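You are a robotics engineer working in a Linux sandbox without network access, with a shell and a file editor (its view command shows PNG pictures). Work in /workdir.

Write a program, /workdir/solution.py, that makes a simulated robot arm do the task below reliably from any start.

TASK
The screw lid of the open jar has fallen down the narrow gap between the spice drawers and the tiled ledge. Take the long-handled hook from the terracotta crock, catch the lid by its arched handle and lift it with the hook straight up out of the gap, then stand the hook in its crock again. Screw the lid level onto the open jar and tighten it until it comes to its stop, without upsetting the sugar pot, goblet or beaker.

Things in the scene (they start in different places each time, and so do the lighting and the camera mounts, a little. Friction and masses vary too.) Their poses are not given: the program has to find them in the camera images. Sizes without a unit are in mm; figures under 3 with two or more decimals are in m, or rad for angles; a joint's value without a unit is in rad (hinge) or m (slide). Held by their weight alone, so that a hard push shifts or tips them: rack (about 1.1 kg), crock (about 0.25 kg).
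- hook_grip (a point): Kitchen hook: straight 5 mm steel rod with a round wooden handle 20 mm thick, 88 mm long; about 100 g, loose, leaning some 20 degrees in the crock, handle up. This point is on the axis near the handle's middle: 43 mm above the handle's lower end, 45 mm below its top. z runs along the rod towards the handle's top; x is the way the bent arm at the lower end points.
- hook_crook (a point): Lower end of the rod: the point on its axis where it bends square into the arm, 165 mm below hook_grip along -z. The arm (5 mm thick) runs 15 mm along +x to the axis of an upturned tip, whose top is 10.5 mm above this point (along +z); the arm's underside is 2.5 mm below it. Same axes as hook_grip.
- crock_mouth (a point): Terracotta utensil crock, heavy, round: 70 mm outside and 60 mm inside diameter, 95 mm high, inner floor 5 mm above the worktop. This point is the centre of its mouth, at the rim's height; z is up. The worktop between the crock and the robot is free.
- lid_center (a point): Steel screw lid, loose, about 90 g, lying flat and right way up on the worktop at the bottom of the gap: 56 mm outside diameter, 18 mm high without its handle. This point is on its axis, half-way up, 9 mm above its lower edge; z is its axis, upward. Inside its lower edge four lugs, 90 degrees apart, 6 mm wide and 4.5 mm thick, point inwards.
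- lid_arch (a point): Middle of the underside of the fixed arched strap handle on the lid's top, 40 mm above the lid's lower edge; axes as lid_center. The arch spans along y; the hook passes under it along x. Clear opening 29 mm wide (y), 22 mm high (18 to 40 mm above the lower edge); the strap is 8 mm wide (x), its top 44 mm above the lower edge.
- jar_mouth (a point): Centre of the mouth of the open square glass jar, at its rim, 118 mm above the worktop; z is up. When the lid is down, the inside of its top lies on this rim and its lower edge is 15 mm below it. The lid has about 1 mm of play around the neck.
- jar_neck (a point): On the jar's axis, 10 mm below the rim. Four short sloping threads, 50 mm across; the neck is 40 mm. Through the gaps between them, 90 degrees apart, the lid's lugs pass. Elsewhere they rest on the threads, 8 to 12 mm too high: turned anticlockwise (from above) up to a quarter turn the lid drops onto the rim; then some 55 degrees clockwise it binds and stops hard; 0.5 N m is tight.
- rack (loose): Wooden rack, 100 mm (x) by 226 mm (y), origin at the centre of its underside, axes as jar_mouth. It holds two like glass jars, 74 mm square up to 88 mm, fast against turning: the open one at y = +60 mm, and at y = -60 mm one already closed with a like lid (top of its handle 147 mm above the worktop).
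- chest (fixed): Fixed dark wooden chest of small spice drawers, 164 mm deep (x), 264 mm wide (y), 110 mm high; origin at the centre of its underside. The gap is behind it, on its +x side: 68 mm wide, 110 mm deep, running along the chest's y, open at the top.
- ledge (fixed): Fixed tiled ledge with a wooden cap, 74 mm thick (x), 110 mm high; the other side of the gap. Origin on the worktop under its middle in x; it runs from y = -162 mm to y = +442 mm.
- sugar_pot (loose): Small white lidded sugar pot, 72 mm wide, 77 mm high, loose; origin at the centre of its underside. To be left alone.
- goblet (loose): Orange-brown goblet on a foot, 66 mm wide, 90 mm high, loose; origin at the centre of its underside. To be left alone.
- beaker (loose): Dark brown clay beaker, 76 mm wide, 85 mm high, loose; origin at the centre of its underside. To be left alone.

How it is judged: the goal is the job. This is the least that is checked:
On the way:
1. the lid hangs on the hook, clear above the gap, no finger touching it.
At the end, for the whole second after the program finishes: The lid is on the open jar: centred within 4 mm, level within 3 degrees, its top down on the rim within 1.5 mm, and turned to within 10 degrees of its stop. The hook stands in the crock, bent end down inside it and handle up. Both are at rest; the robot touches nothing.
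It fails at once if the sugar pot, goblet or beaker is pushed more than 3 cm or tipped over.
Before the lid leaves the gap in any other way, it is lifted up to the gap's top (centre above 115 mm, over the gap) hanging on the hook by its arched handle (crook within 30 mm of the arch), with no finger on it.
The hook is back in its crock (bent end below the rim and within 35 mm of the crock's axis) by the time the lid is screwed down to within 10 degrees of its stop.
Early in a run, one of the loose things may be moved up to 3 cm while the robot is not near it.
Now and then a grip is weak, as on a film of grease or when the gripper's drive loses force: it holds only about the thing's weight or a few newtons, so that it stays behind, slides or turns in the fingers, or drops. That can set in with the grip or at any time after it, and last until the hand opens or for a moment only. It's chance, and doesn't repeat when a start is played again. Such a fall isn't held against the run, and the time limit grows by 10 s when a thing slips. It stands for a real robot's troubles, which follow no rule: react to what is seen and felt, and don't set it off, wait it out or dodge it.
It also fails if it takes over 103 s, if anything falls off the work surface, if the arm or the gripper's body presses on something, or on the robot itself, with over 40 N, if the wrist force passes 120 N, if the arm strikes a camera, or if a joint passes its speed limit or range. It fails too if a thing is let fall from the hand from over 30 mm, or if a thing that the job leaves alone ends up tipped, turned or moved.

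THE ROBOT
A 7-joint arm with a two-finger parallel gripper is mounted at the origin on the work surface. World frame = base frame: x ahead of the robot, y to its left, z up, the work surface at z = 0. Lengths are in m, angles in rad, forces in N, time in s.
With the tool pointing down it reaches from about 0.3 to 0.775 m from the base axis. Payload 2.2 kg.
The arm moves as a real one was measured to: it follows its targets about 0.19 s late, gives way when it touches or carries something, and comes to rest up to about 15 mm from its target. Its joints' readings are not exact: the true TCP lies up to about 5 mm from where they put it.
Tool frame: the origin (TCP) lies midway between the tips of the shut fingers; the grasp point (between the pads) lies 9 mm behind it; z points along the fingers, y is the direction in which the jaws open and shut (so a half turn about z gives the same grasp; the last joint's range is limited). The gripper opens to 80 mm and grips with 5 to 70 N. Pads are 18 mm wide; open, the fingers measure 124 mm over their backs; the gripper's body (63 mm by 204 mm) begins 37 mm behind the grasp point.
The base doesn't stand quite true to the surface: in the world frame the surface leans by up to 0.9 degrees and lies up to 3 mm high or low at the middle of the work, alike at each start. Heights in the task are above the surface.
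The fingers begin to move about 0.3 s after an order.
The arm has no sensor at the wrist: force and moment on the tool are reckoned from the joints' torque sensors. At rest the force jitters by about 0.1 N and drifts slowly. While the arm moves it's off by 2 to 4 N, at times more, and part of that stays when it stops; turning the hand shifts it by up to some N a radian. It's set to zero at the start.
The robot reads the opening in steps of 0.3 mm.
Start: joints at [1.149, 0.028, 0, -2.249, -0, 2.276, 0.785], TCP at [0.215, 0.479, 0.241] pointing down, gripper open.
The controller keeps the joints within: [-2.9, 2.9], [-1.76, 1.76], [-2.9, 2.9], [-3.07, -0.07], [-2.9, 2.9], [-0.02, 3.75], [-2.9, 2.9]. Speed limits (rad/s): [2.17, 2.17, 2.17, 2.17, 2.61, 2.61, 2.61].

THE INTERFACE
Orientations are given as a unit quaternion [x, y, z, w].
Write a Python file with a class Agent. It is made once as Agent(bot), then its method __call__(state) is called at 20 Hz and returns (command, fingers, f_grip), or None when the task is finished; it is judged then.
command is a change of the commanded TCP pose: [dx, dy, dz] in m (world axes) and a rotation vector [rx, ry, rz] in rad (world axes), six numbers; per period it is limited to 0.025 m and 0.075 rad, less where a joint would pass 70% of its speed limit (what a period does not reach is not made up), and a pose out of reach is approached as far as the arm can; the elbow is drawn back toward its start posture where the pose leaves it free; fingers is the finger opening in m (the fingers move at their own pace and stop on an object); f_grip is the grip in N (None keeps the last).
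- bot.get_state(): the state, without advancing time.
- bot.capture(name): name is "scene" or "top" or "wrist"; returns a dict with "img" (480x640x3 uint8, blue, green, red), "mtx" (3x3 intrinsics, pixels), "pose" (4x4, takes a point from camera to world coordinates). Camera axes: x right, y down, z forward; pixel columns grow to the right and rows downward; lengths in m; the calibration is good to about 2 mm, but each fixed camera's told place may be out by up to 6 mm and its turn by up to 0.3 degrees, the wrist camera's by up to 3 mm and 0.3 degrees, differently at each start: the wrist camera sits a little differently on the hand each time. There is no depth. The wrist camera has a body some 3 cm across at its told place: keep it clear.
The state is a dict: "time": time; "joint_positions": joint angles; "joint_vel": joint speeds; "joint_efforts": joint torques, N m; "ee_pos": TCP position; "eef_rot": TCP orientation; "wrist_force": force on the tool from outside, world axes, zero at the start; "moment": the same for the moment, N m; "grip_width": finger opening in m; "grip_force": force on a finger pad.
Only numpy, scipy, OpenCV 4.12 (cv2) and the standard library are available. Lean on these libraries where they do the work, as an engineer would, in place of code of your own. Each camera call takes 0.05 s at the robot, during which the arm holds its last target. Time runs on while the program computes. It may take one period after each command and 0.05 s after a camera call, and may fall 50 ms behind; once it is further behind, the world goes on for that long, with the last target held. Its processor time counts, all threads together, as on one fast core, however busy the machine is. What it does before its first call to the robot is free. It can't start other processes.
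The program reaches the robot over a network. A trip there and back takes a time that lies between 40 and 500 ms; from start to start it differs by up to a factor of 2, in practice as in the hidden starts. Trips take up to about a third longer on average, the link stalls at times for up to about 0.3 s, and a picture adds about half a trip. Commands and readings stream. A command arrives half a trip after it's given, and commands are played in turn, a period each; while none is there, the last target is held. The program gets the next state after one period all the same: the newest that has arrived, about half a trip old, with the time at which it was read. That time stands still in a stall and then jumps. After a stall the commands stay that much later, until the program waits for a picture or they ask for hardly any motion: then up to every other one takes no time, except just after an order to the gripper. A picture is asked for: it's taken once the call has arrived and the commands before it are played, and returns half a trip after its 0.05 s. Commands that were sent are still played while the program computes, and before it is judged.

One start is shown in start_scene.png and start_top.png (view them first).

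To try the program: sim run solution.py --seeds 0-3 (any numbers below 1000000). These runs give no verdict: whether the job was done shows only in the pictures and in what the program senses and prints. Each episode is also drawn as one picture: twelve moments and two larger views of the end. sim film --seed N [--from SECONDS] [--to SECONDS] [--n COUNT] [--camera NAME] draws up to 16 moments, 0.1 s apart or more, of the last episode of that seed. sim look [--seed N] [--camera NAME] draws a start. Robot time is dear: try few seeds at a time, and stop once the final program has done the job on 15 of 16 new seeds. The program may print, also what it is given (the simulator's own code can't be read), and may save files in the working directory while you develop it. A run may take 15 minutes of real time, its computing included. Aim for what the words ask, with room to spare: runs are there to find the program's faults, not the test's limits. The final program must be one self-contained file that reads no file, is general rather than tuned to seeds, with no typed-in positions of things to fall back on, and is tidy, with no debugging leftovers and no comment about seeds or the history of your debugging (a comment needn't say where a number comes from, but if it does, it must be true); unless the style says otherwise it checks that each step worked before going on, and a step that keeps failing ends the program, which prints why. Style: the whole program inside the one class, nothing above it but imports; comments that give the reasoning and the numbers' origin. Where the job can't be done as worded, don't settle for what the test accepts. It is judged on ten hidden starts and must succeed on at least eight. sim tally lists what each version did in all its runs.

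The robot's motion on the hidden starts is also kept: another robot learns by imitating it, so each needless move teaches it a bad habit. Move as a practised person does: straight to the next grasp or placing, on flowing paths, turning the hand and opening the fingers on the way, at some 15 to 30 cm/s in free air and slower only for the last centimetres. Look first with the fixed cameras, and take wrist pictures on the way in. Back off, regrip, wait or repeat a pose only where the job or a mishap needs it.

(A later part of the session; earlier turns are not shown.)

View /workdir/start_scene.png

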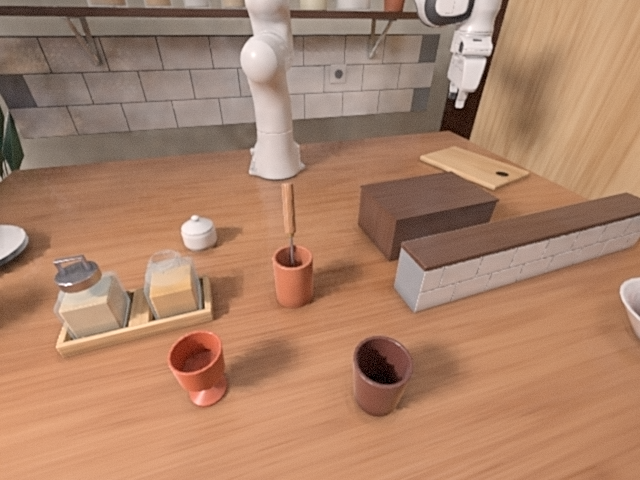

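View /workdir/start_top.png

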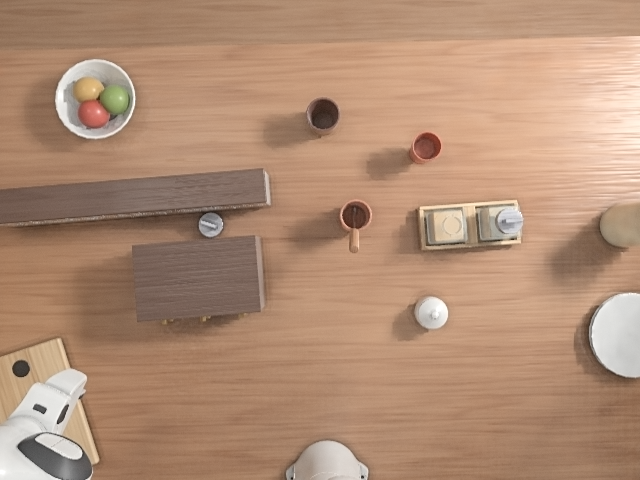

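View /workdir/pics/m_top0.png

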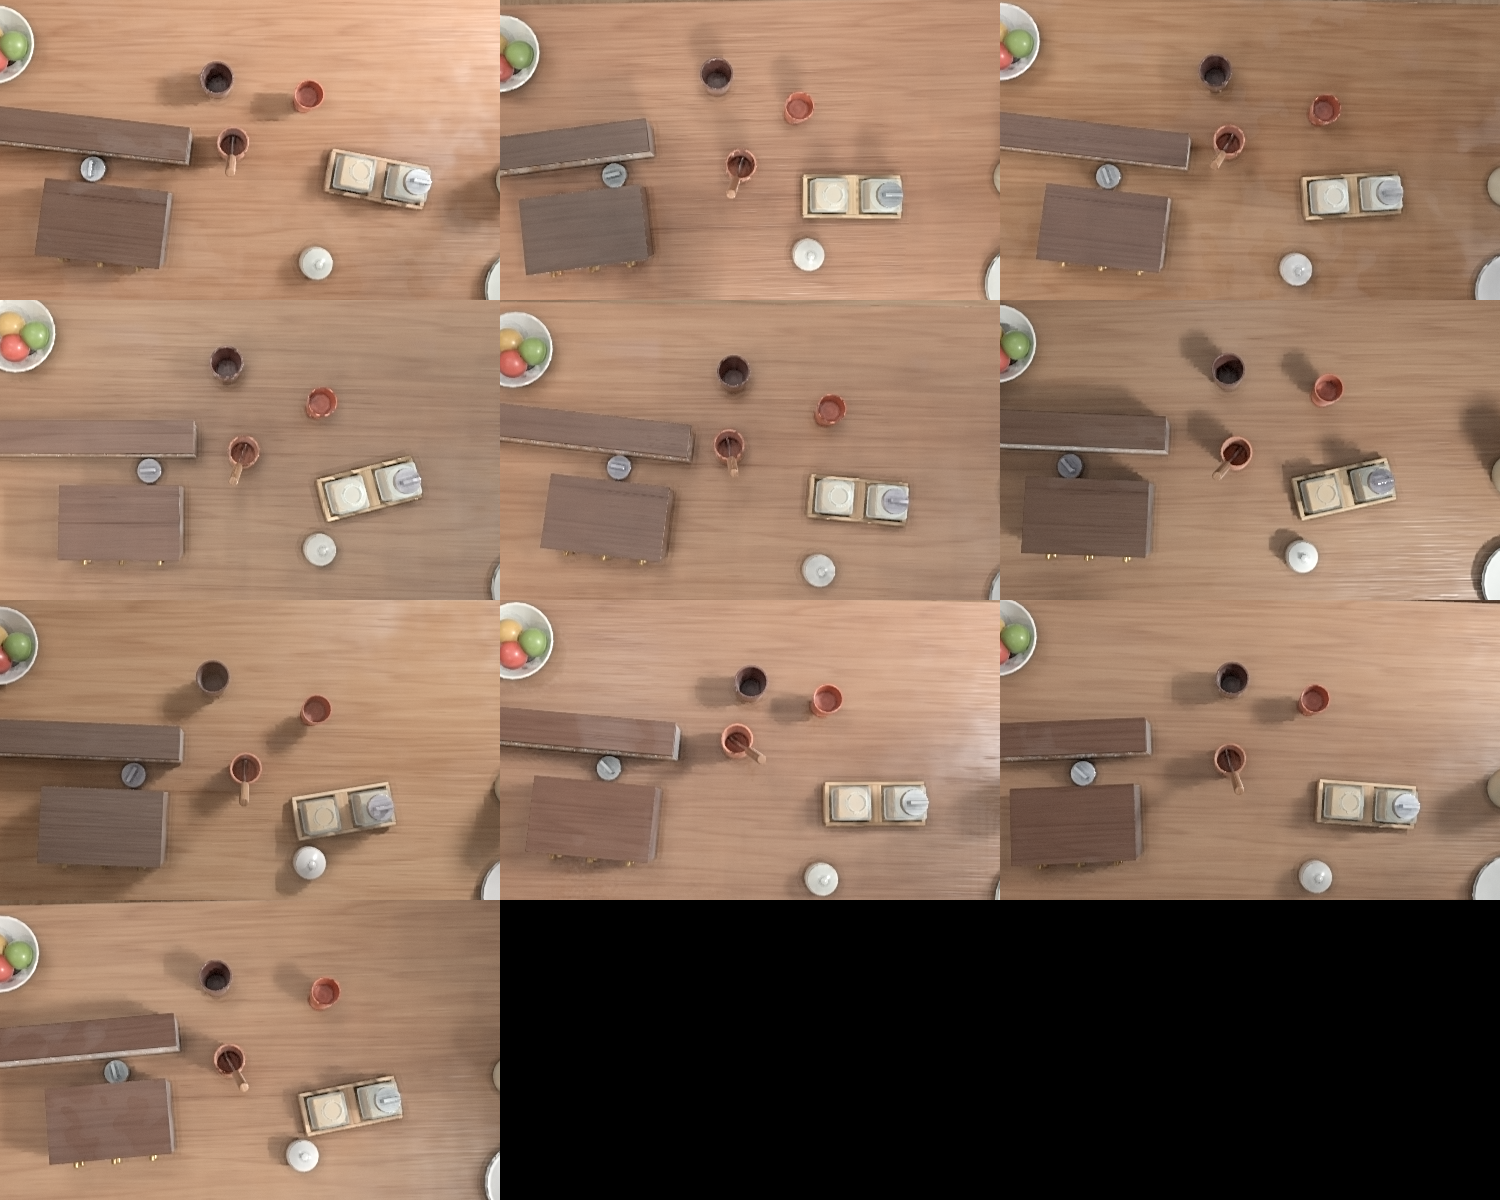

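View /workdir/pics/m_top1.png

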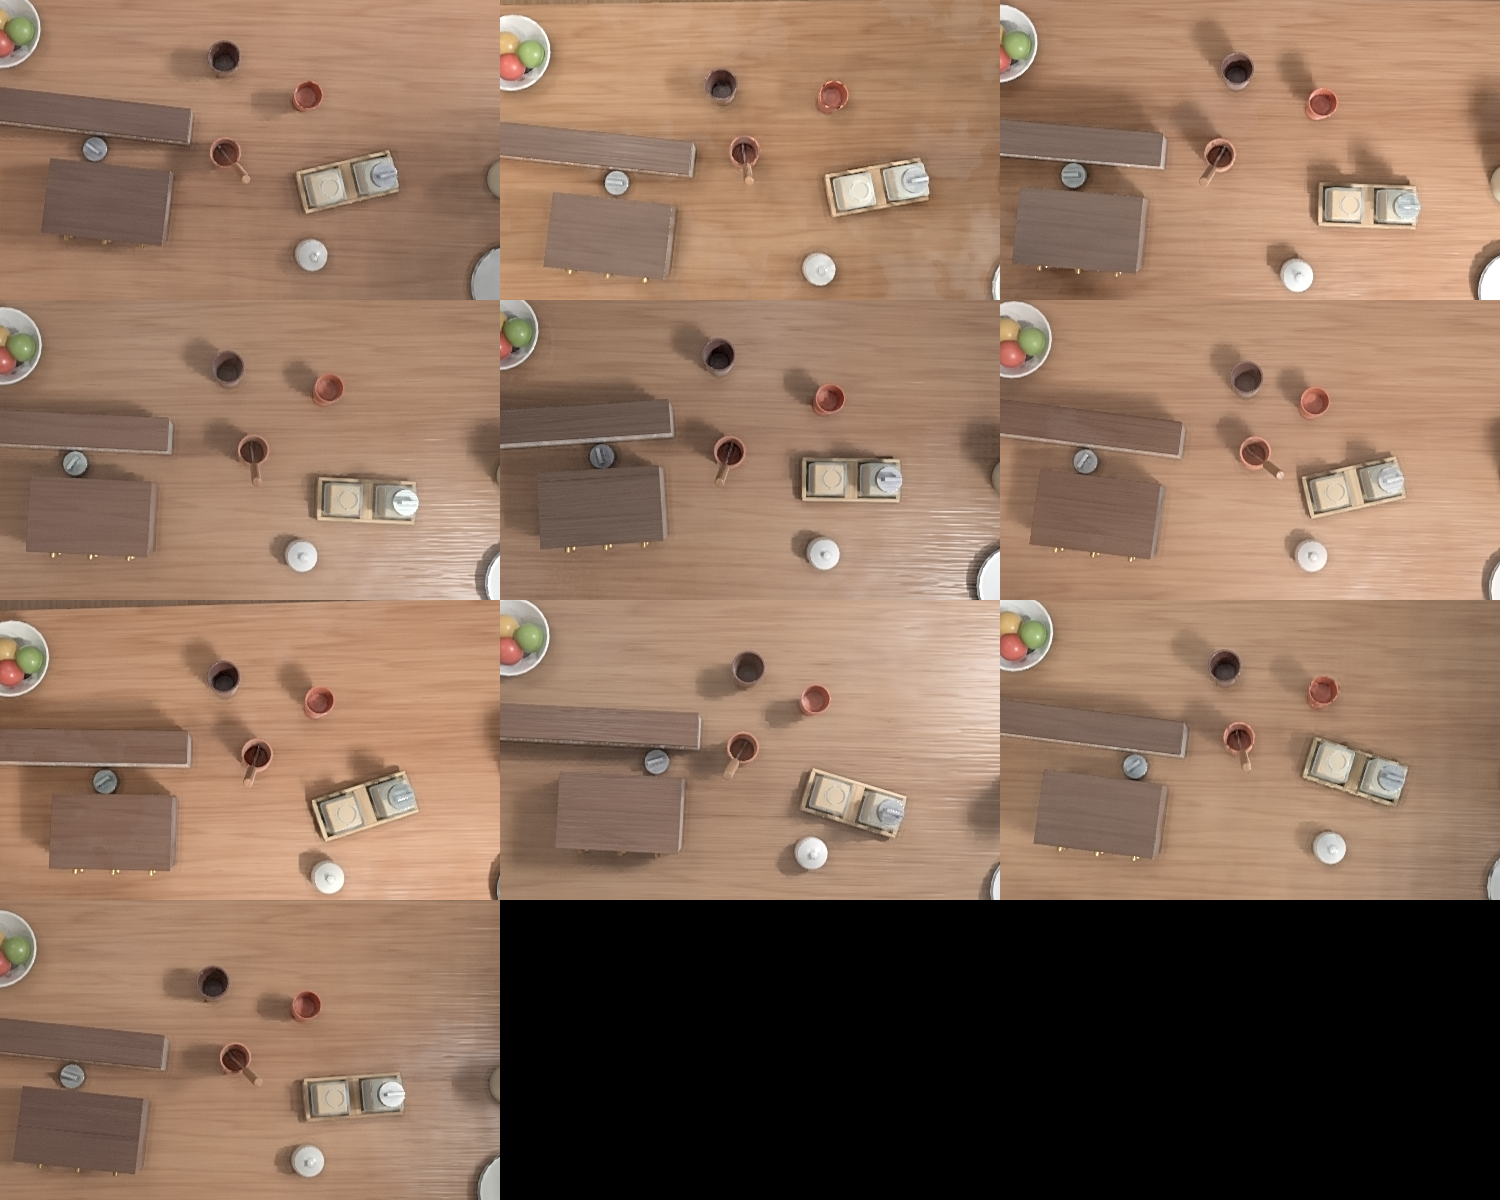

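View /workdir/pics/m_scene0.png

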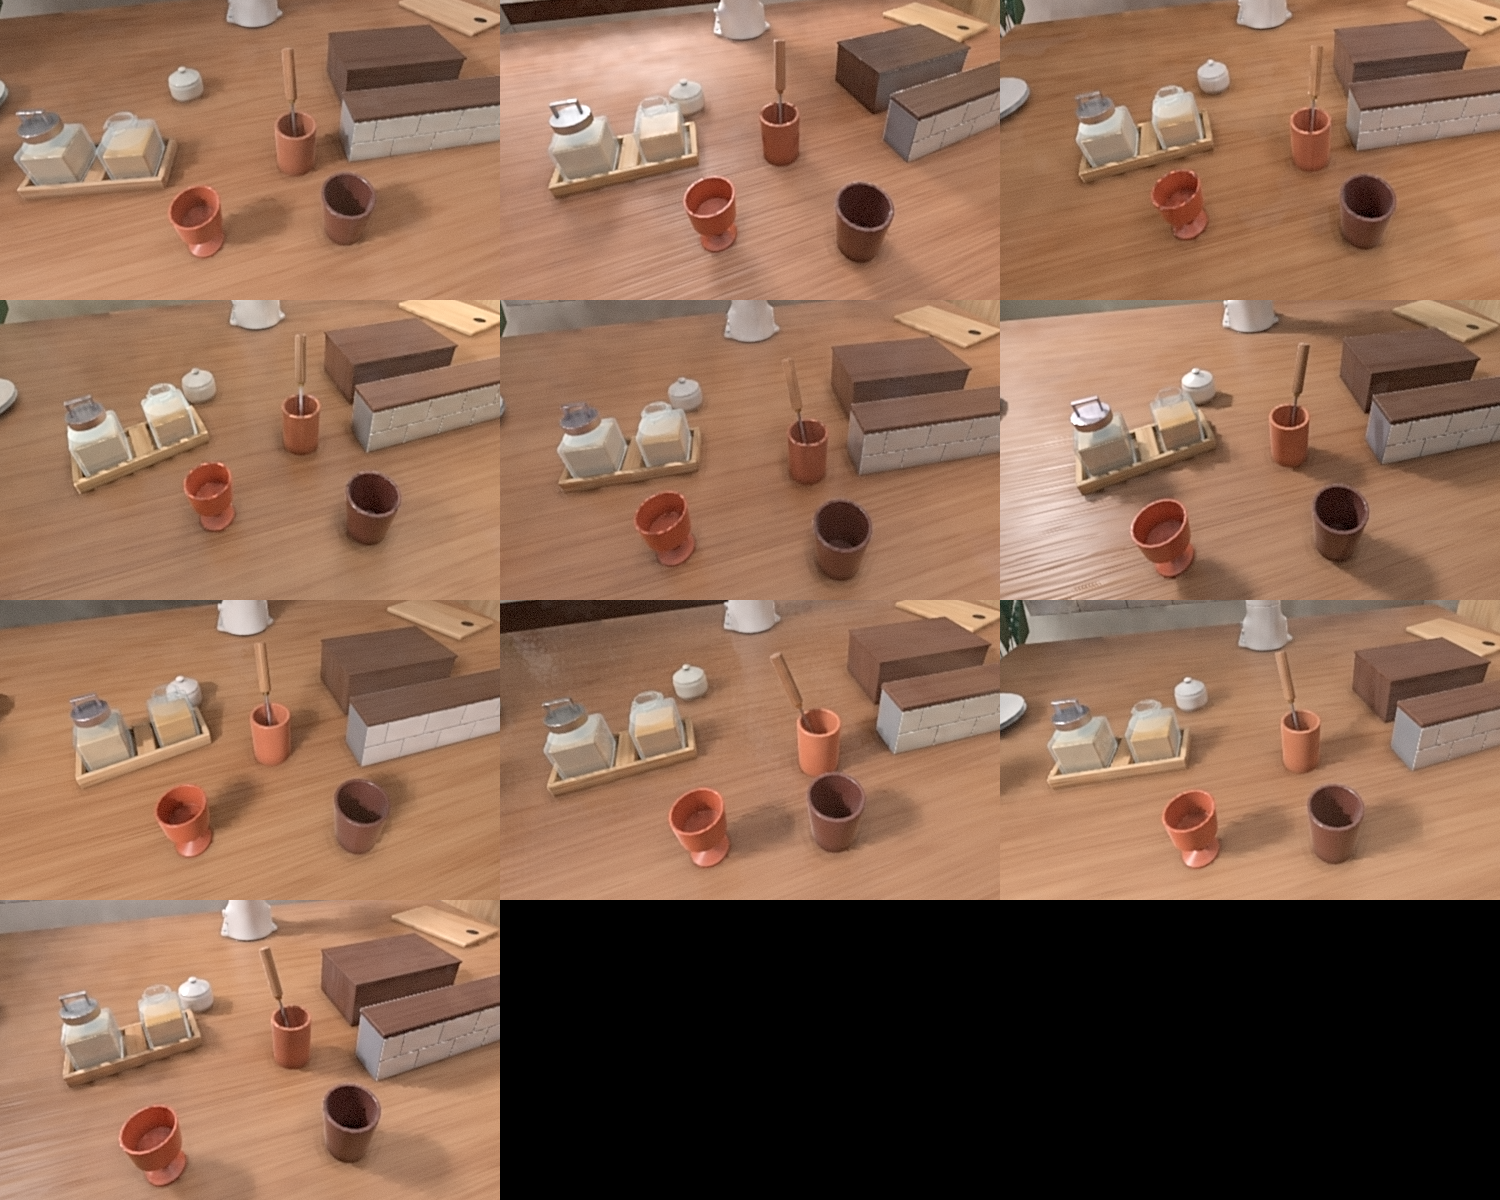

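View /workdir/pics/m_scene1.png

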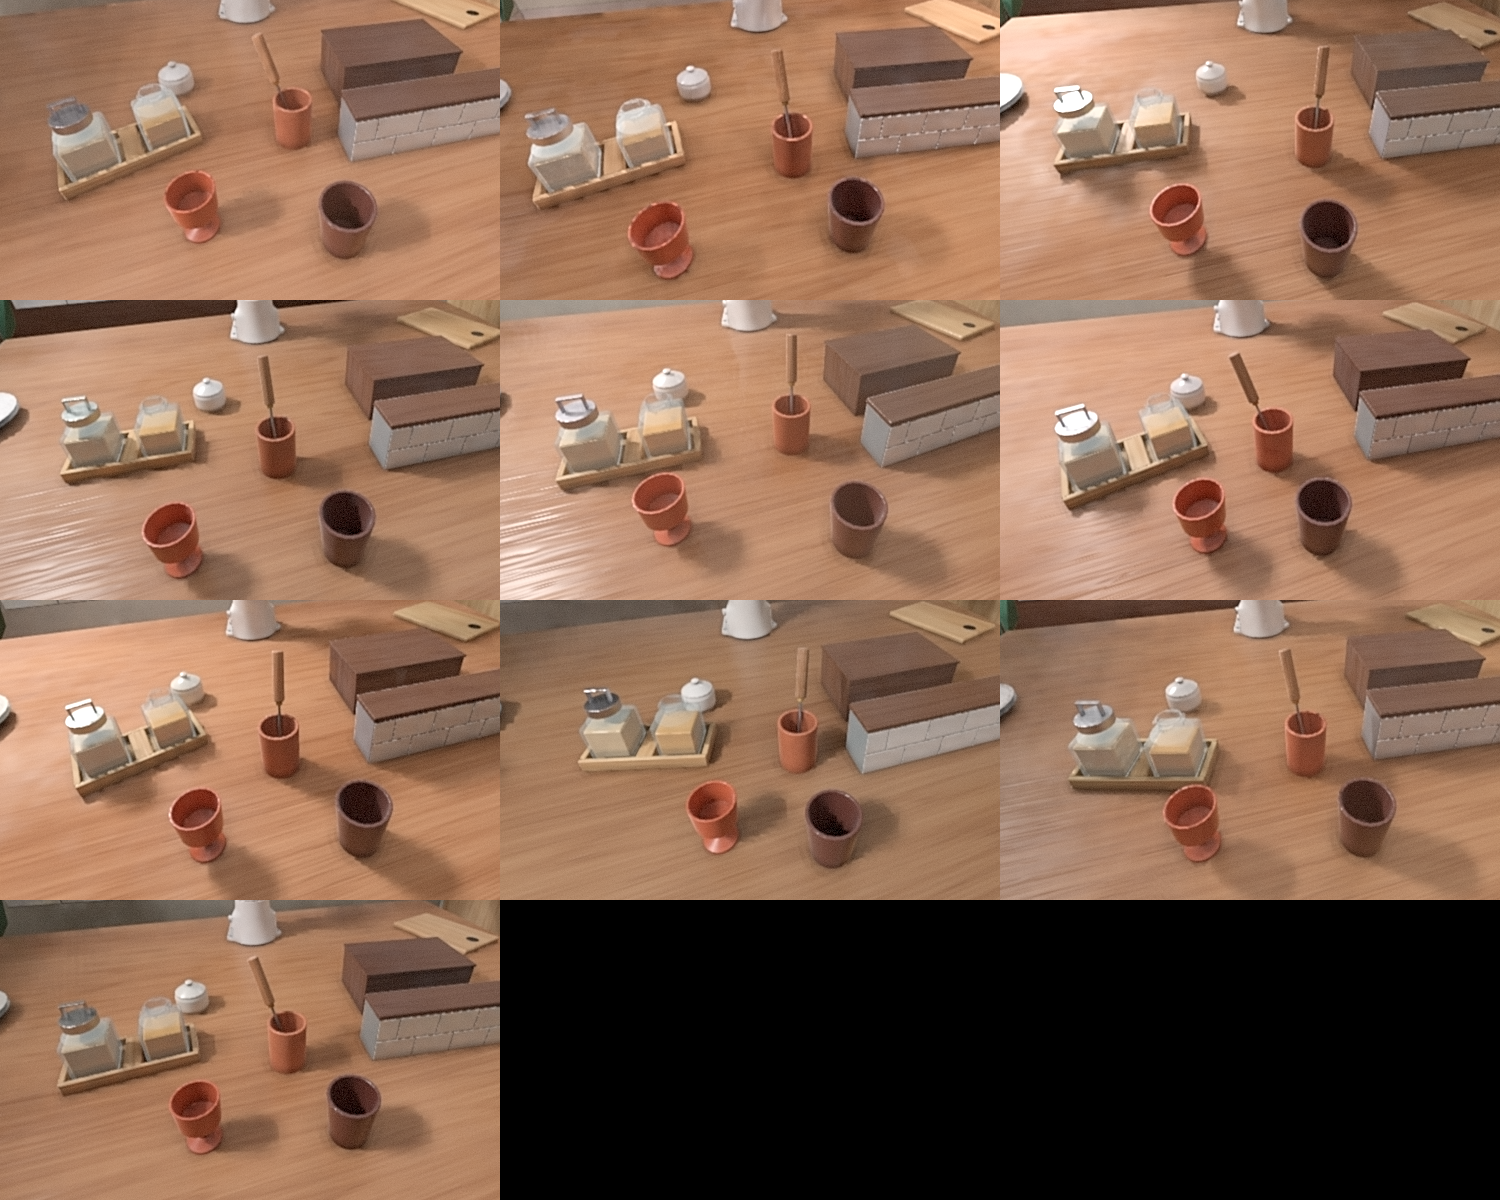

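```bash
cd /workdir; cat > dev/z.py <<'E'
import pickle,cv2,numpy as np
D=[pickle.load(open(f'data/start_{i}.pkl','rb')) for i in range(20)]
rows=[]
for i in [0,5,6,11,15,17]:
    im=D[i]['top']['img'][90:350,90:560]
    f=cv2.GaussianBlur(im.astype(np.float32),(0,0),0.8)+4
    l=np.log(f)
    rg=l[...,2]-l[...,1]; gb=l[...,1]-l[...,0]
    a=np.clip(128+300*(rg-np.median(rg)),0,255).astype(np.uint8); b=np.clip(128+400*(gb-np.median(gb)),0,255).astype(np.uint8)
    rows.append(np.hstack([im,cv2.cvtColor(a,8),cv2.cvtColor(b,8)]))
cv2.imwrite('pics/a.png',np.vstack(rows))
im=D[0]['top']['img'][170:290,160:560]; s=D[0]['scene']['img'][180:360,10:410]
cv2.imwrite('pics/b.png',np.vstack([cv2.resize(x,None,fx=4,fy=4,interpolation=cv2.INTER_CUBIC) for x in (im,s)]))
E
python3 dev/z.py
```

View /workdir/pics/a.png

View /workdir/pics/b.png

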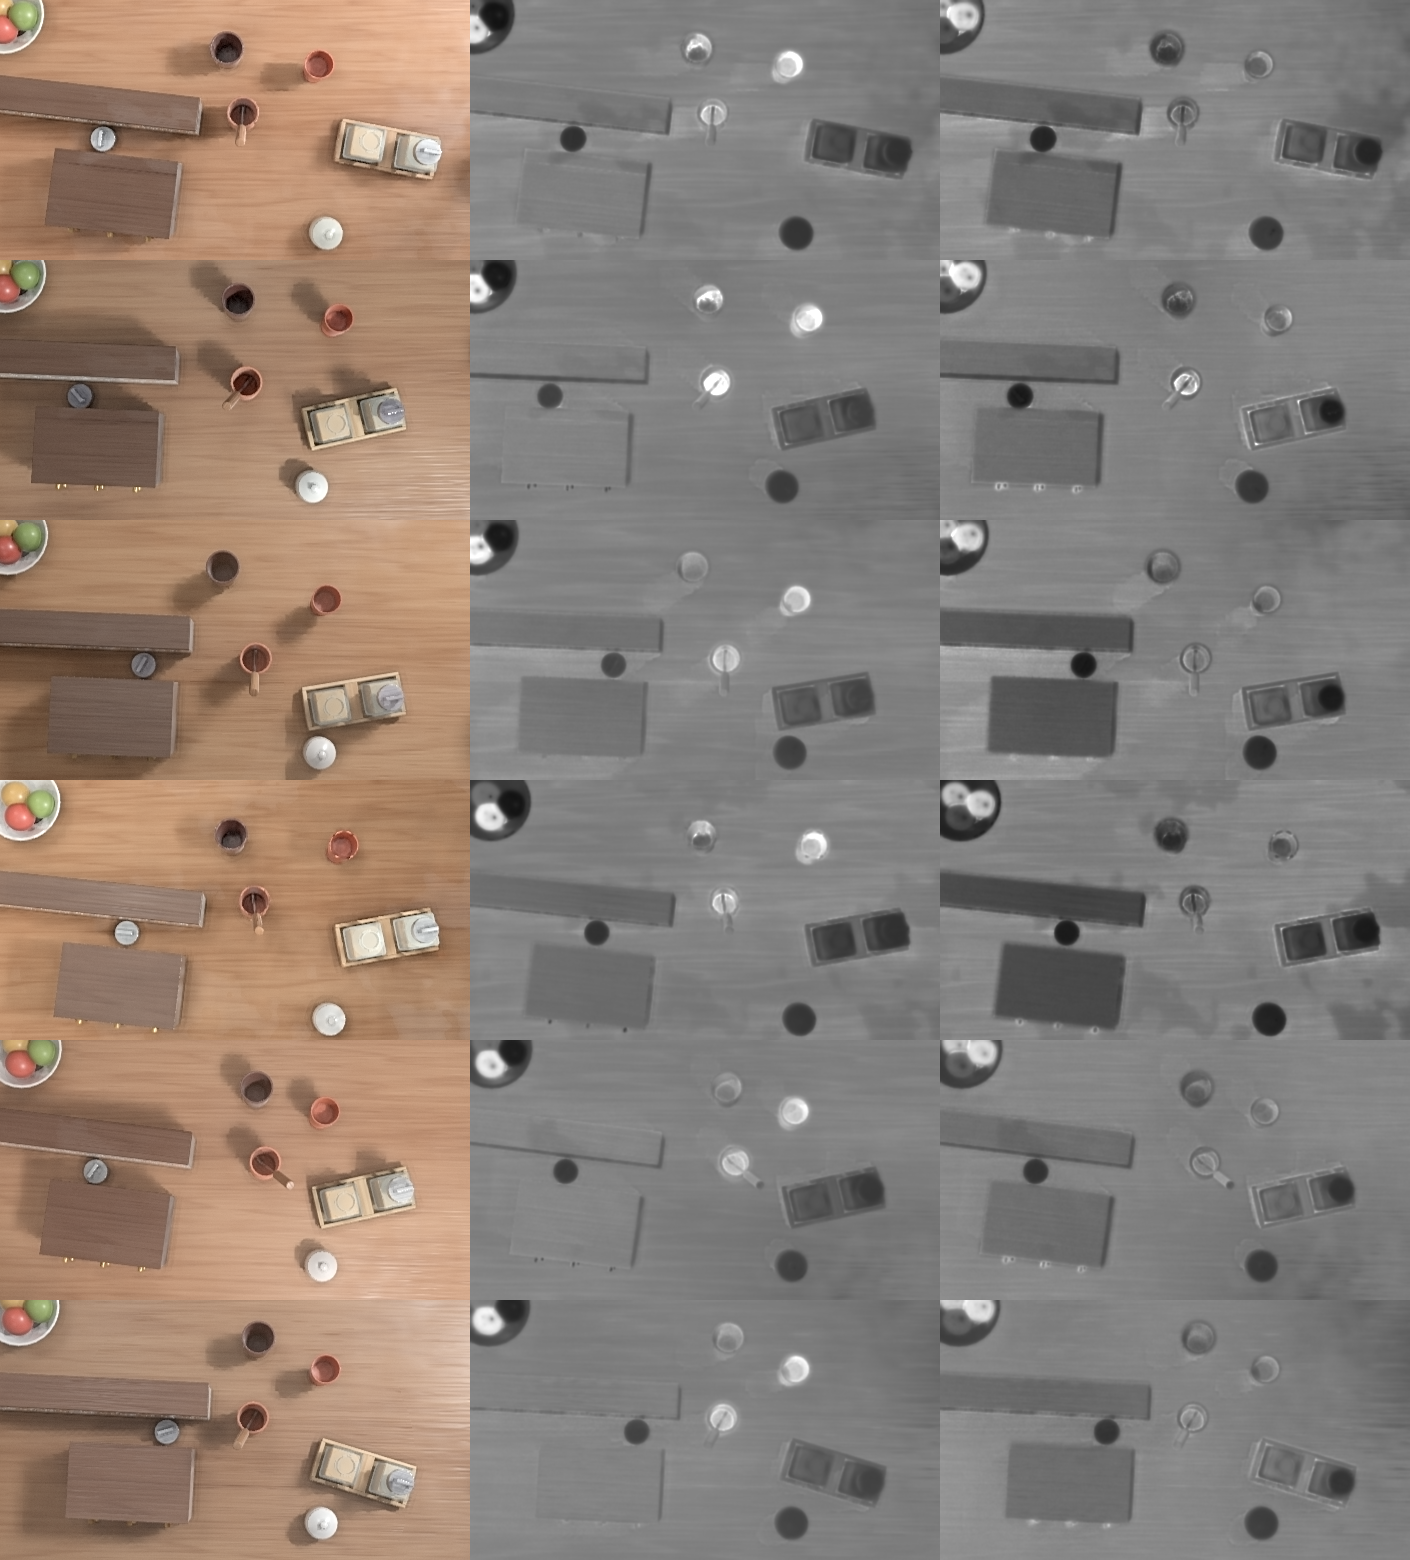

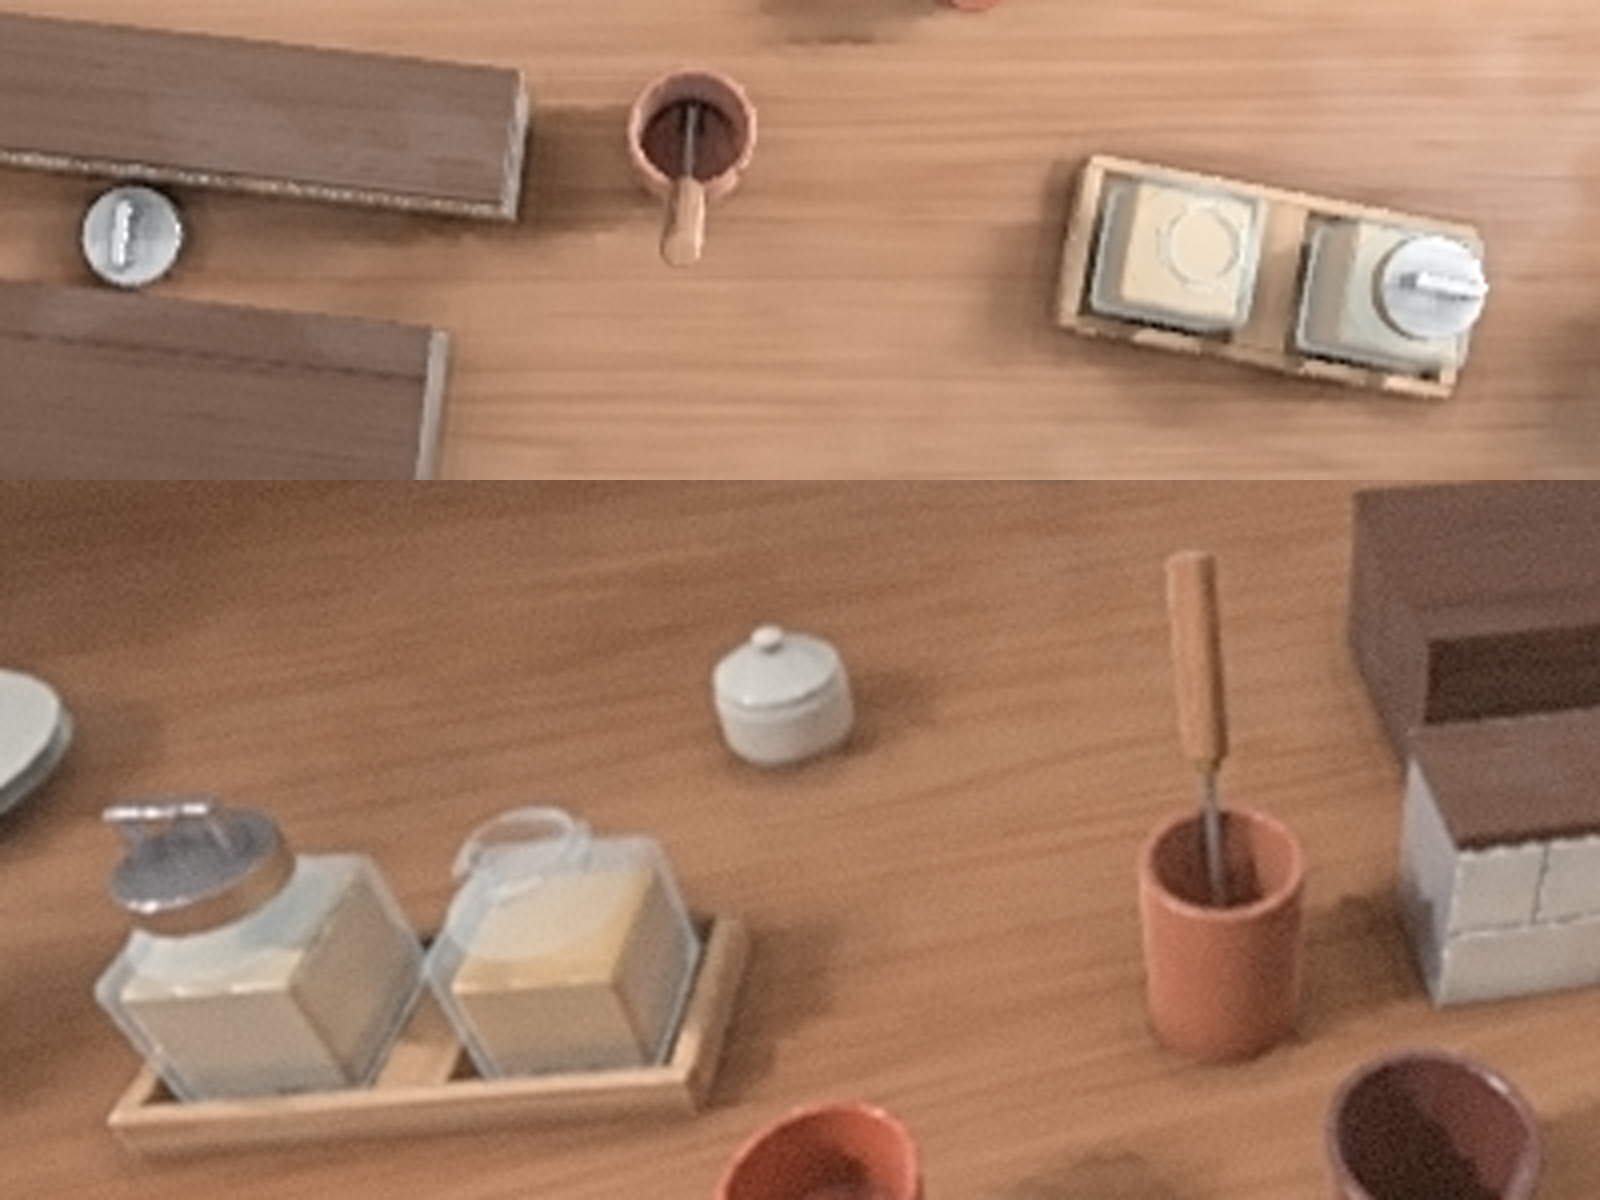

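```bash
cd /workdir; cat > dev/u.py <<'E'
import pickle,cv2,numpy as np
from scipy.spatial.transform import Rotation as R
np.set_printoptions(precision=4,suppress=True,linewidth=170)
def load(n): return pickle.load(open(f'/workdir/data/{n}.pkl','rb'))
def bp(c,u,v,z):
    d=c['pose'][:3,:3]@np.linalg.solve(c['mtx'],[u,v,1]);o=c['pose'][:3,3];return o+d*(z-o[2])/d[2]
def pr(c,P):
    q=(np.asarray(P)-c['pose'][:3,3])@c['pose'][:3,:3]@c['mtx'].T;return q[...,:2]/q[...,2:]
def tile(ims,n):
    ims=list(ims)
    while len(ims)%n: ims.append(ims[0]*0)
    return np.vstack([np.hstack(ims[i:i+n]) for i in range(0,len(ims),n)])
E
cd dev; python3 -c "
from u import *
c=load('start_0')['top']
for n,u,v,z in [('lid',133,236,.018),('crock',693,135,.095),('htop',682,245,.2),('jar',1203,244,.118),('jar2',1432,286,.121)]:
    print(n,bp(c,160+u/4-.4,170+v/4-.4,z))
"; python3 -c "import matplotlib; print(matplotlib.__version__)"
```

```text
lid [0.586  0.2846 0.018 ]
crock [ 0.6325 -0.0364  0.095 ]
htop [ 0.5653 -0.0291  0.2   ]
jar [ 0.5698 -0.3046  0.118 ]
jar2 [ 0.5465 -0.4236  0.121 ]
Traceback (most recent call last):
  File "<string>", line 1, in <module>
    import matplotlib; print(matplotlib.__version__)
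    ^^^^^^^^^^^^^^^^^
ModuleNotFoundError: No module named 'matplotlib'
```

```bash
cd /workdir; cat >> dev/u.py <<'E'
def plot(path,t,panels,W=1500,H=220):
    out=[]
    cols=[(0,0,220),(0,150,0),(220,0,0),(0,150,200),(180,0,180),(150,150,0),(0,0,0)]
    t=np.asarray(t)
    for name,Y in panels:
        Y=np.asarray(Y,float).reshape(len(t),-1);im=np.full((H,W,3),255,np.uint8)
        lo,hi=Y.min(),Y.max()+1e-9
        X=lambda x:60+(x-t[0])/(t[-1]-t[0])*(W-70); Yy=lambda y:H-15-(y-lo)/(hi-lo)*(H-30)
        st=1 if t[-1]-t[0]<35 else 5
        for x in np.arange(np.ceil(t[0]),t[-1],st):
            cv2.line(im,(int(X(x)),0),(int(X(x)),H),(230,230,230));cv2.putText(im,'%d'%x,(int(X(x)),H-2),0,.4,(0,0,0))
        for y in np.linspace(lo,hi,5):
            cv2.line(im,(60,int(Yy(y))),(W,int(Yy(y))),(230,230,230));cv2.putText(im,'%.3g'%y,(0,int(Yy(y))+4),0,.4,(0,0,0))
        for k in range(Y.shape[1]): cv2.polylines(im,[np.int32(np.c_[X(t),Yy(Y[:,k])]*16)],False,cols[k%7],1,cv2.LINE_AA,4)
        cv2.putText(im,name,(70,14),0,.5,(0,0,0));out.append(im)
    cv2.imwrite(path,np.vstack(out))
E
cat > dev/ex1.py <<'E'
import numpy as np, pickle
from scipy.spatial.transform import Rotation as R
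def down(psi): return R.from_euler('z',psi,degrees=True)*R.from_euler('x',np.pi)
class Agent:
    def __init__(s, bot):
        s.bot=bot; s.g=None; s.log=[]; s.pics=[]; s.w=.08; s.f=70
    def __call__(s, st):
        s.st=st
        if s.g is None:
            s.p=st['ee_pos'].copy(); s.r=R.from_quat(st['eef_rot']); s.g=s.run()
        try: p,r=next(s.g)
        except StopIteration:
            pickle.dump((s.log,s.pics),open('/workdir/data/ex1.pkl','wb')); return None
        c=np.r_[p-s.p,(r*s.r.inv()).as_rotvec()]; s.p=np.array(p); s.r=r
        s.log.append((s.bot.get_state(),s.p,r.as_quat()))
        return c,s.w,s.f
    def go(s,p,r,T,hold=0):
        p0,r0=s.p,s.r; n=int(T*20); d=(r*r0.inv()).as_rotvec()
        for i in range(1,n+1):
            u=i/n; u=u*u*(3-2*u)
            yield p0+(np.array(p)-p0)*u,R.from_rotvec(d*u)*r0
        for i in range(int(hold*20)): yield s.p,s.r
    def pic(s,n='wrist'):
        c=s.bot.capture(n); c['st']=s.bot.get_state(); s.pics.append(c)
    def run(s):
        yield from s.go([.586,.2846,.21],down(90),2.2,1); s.pic()
        yield from s.go([.58,.06,.28],down(40),1.3,0); s.pic()
        yield from s.go([.545,-.027,.26],down(-7)*R.from_euler('y',20,degrees=True),1.2,.6); s.pic()
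        yield from s.go([.56,-.028,.215],down(-7)*R.from_euler('y',20,degrees=True),.8,.6); s.pic()
        yield from s.go([.55,-.15,.26],down(-7),1.0,0); s.pic()
        yield from s.go([.57,-.3046,.22],down(0),1.0,.6); s.pic()
        yield from s.go([.57,-.3046,.15],down(0),.8,1); s.pic()
        for d in ([.003,0,0],[.003,0,0],[0,.003,0],[0,.003,0],[0,0,.003],[0,0,.003],[-.003,0,0],[-.003,0,0],[0,-.003,0],[0,-.003,0],[0,0,-.003],[0,0,-.003]):
            yield from s.go(s.p+d,s.r,.1,.5)
        yield from s.go(s.p,down(-70),1.3,.6); s.pic()
        s.w=0.02
        yield from s.go(s.p,s.r,1.3,0); s.pic()
E
sim run dev/ex1.py --seeds 0; cd dev; python3 -c "
from u import *
L,P=load('ex1')
cv2.imwrite('../pics/a.png',tile([p['img'] for p in P],3))
t=[l[0]['time'] for l in L]
e=np.array([l[0]['ee_pos']-l[1] for l in L])*1000
er=np.degrees([(R.from_quat(l[0]['eef_rot'])*R.from_quat(l[2]).inv()).as_rotvec() for l in L])
plot('../pics/b.png',t,[('p',[np.r_[l[0]['ee_pos'],l[1]] for l in L]),('e',np.clip(e,-15,15)),('er',np.clip(er,-3,3)),('F',[l[0]['wrist_force'] for l in L]),('M',[l[0]['moment'] for l in L]),('w',[l[0]['grip_width'] for l in L])])
for p in P:
    st=p['st'];T=np.eye(4);T[:3,:3]=R.from_quat(st['eef_rot']).as_matrix();T[:3,3]=st['ee_pos'];X=np.linalg.inv(T)@p['pose'];print(st['time'],X[:3,3],R.from_matrix(X[:3,:3]).as_rotvec())
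"
```

View /workdir/pics/a.png

View /workdir/pics/b.png

```text
seed 0: ran (25.68 s)
  peaks (forces smoothed over 0.04 s; joint_speed as a share of its limit): {'wrist_N': 1.09, 'joint_speed': 0.5}
seed 0 drawn, picture: /workdir/pics/film_41_0.png
1 run
3.3417 [ 0.0805  0.016  -0.0921] [-0.2982 -0.2976  1.5505]
4.8167 [ 0.0877  0.0074 -0.0891] [-0.3025 -0.2907  1.516 ]
6.7917 [ 0.0806  0.0159 -0.0921] [-0.2964 -0.2973  1.5504]
8.375 [ 0.0806  0.016  -0.0922] [-0.2967 -0.2969  1.5505]
9.5583 [ 0.0772  0.0086 -0.0916] [-0.2813 -0.282   1.5525]
11.35 [ 0.0807  0.0157 -0.0922] [-0.2985 -0.2962  1.5502]
13.3167 [ 0.0806  0.016  -0.0922] [-0.2975 -0.2968  1.5505]
22.625 [ 0.0806  0.0159 -0.0922] [-0.2966 -0.2969  1.5495]
24.3417 [ 0.0806  0.0159 -0.0924] [-0.2962 -0.2967  1.5504]
```

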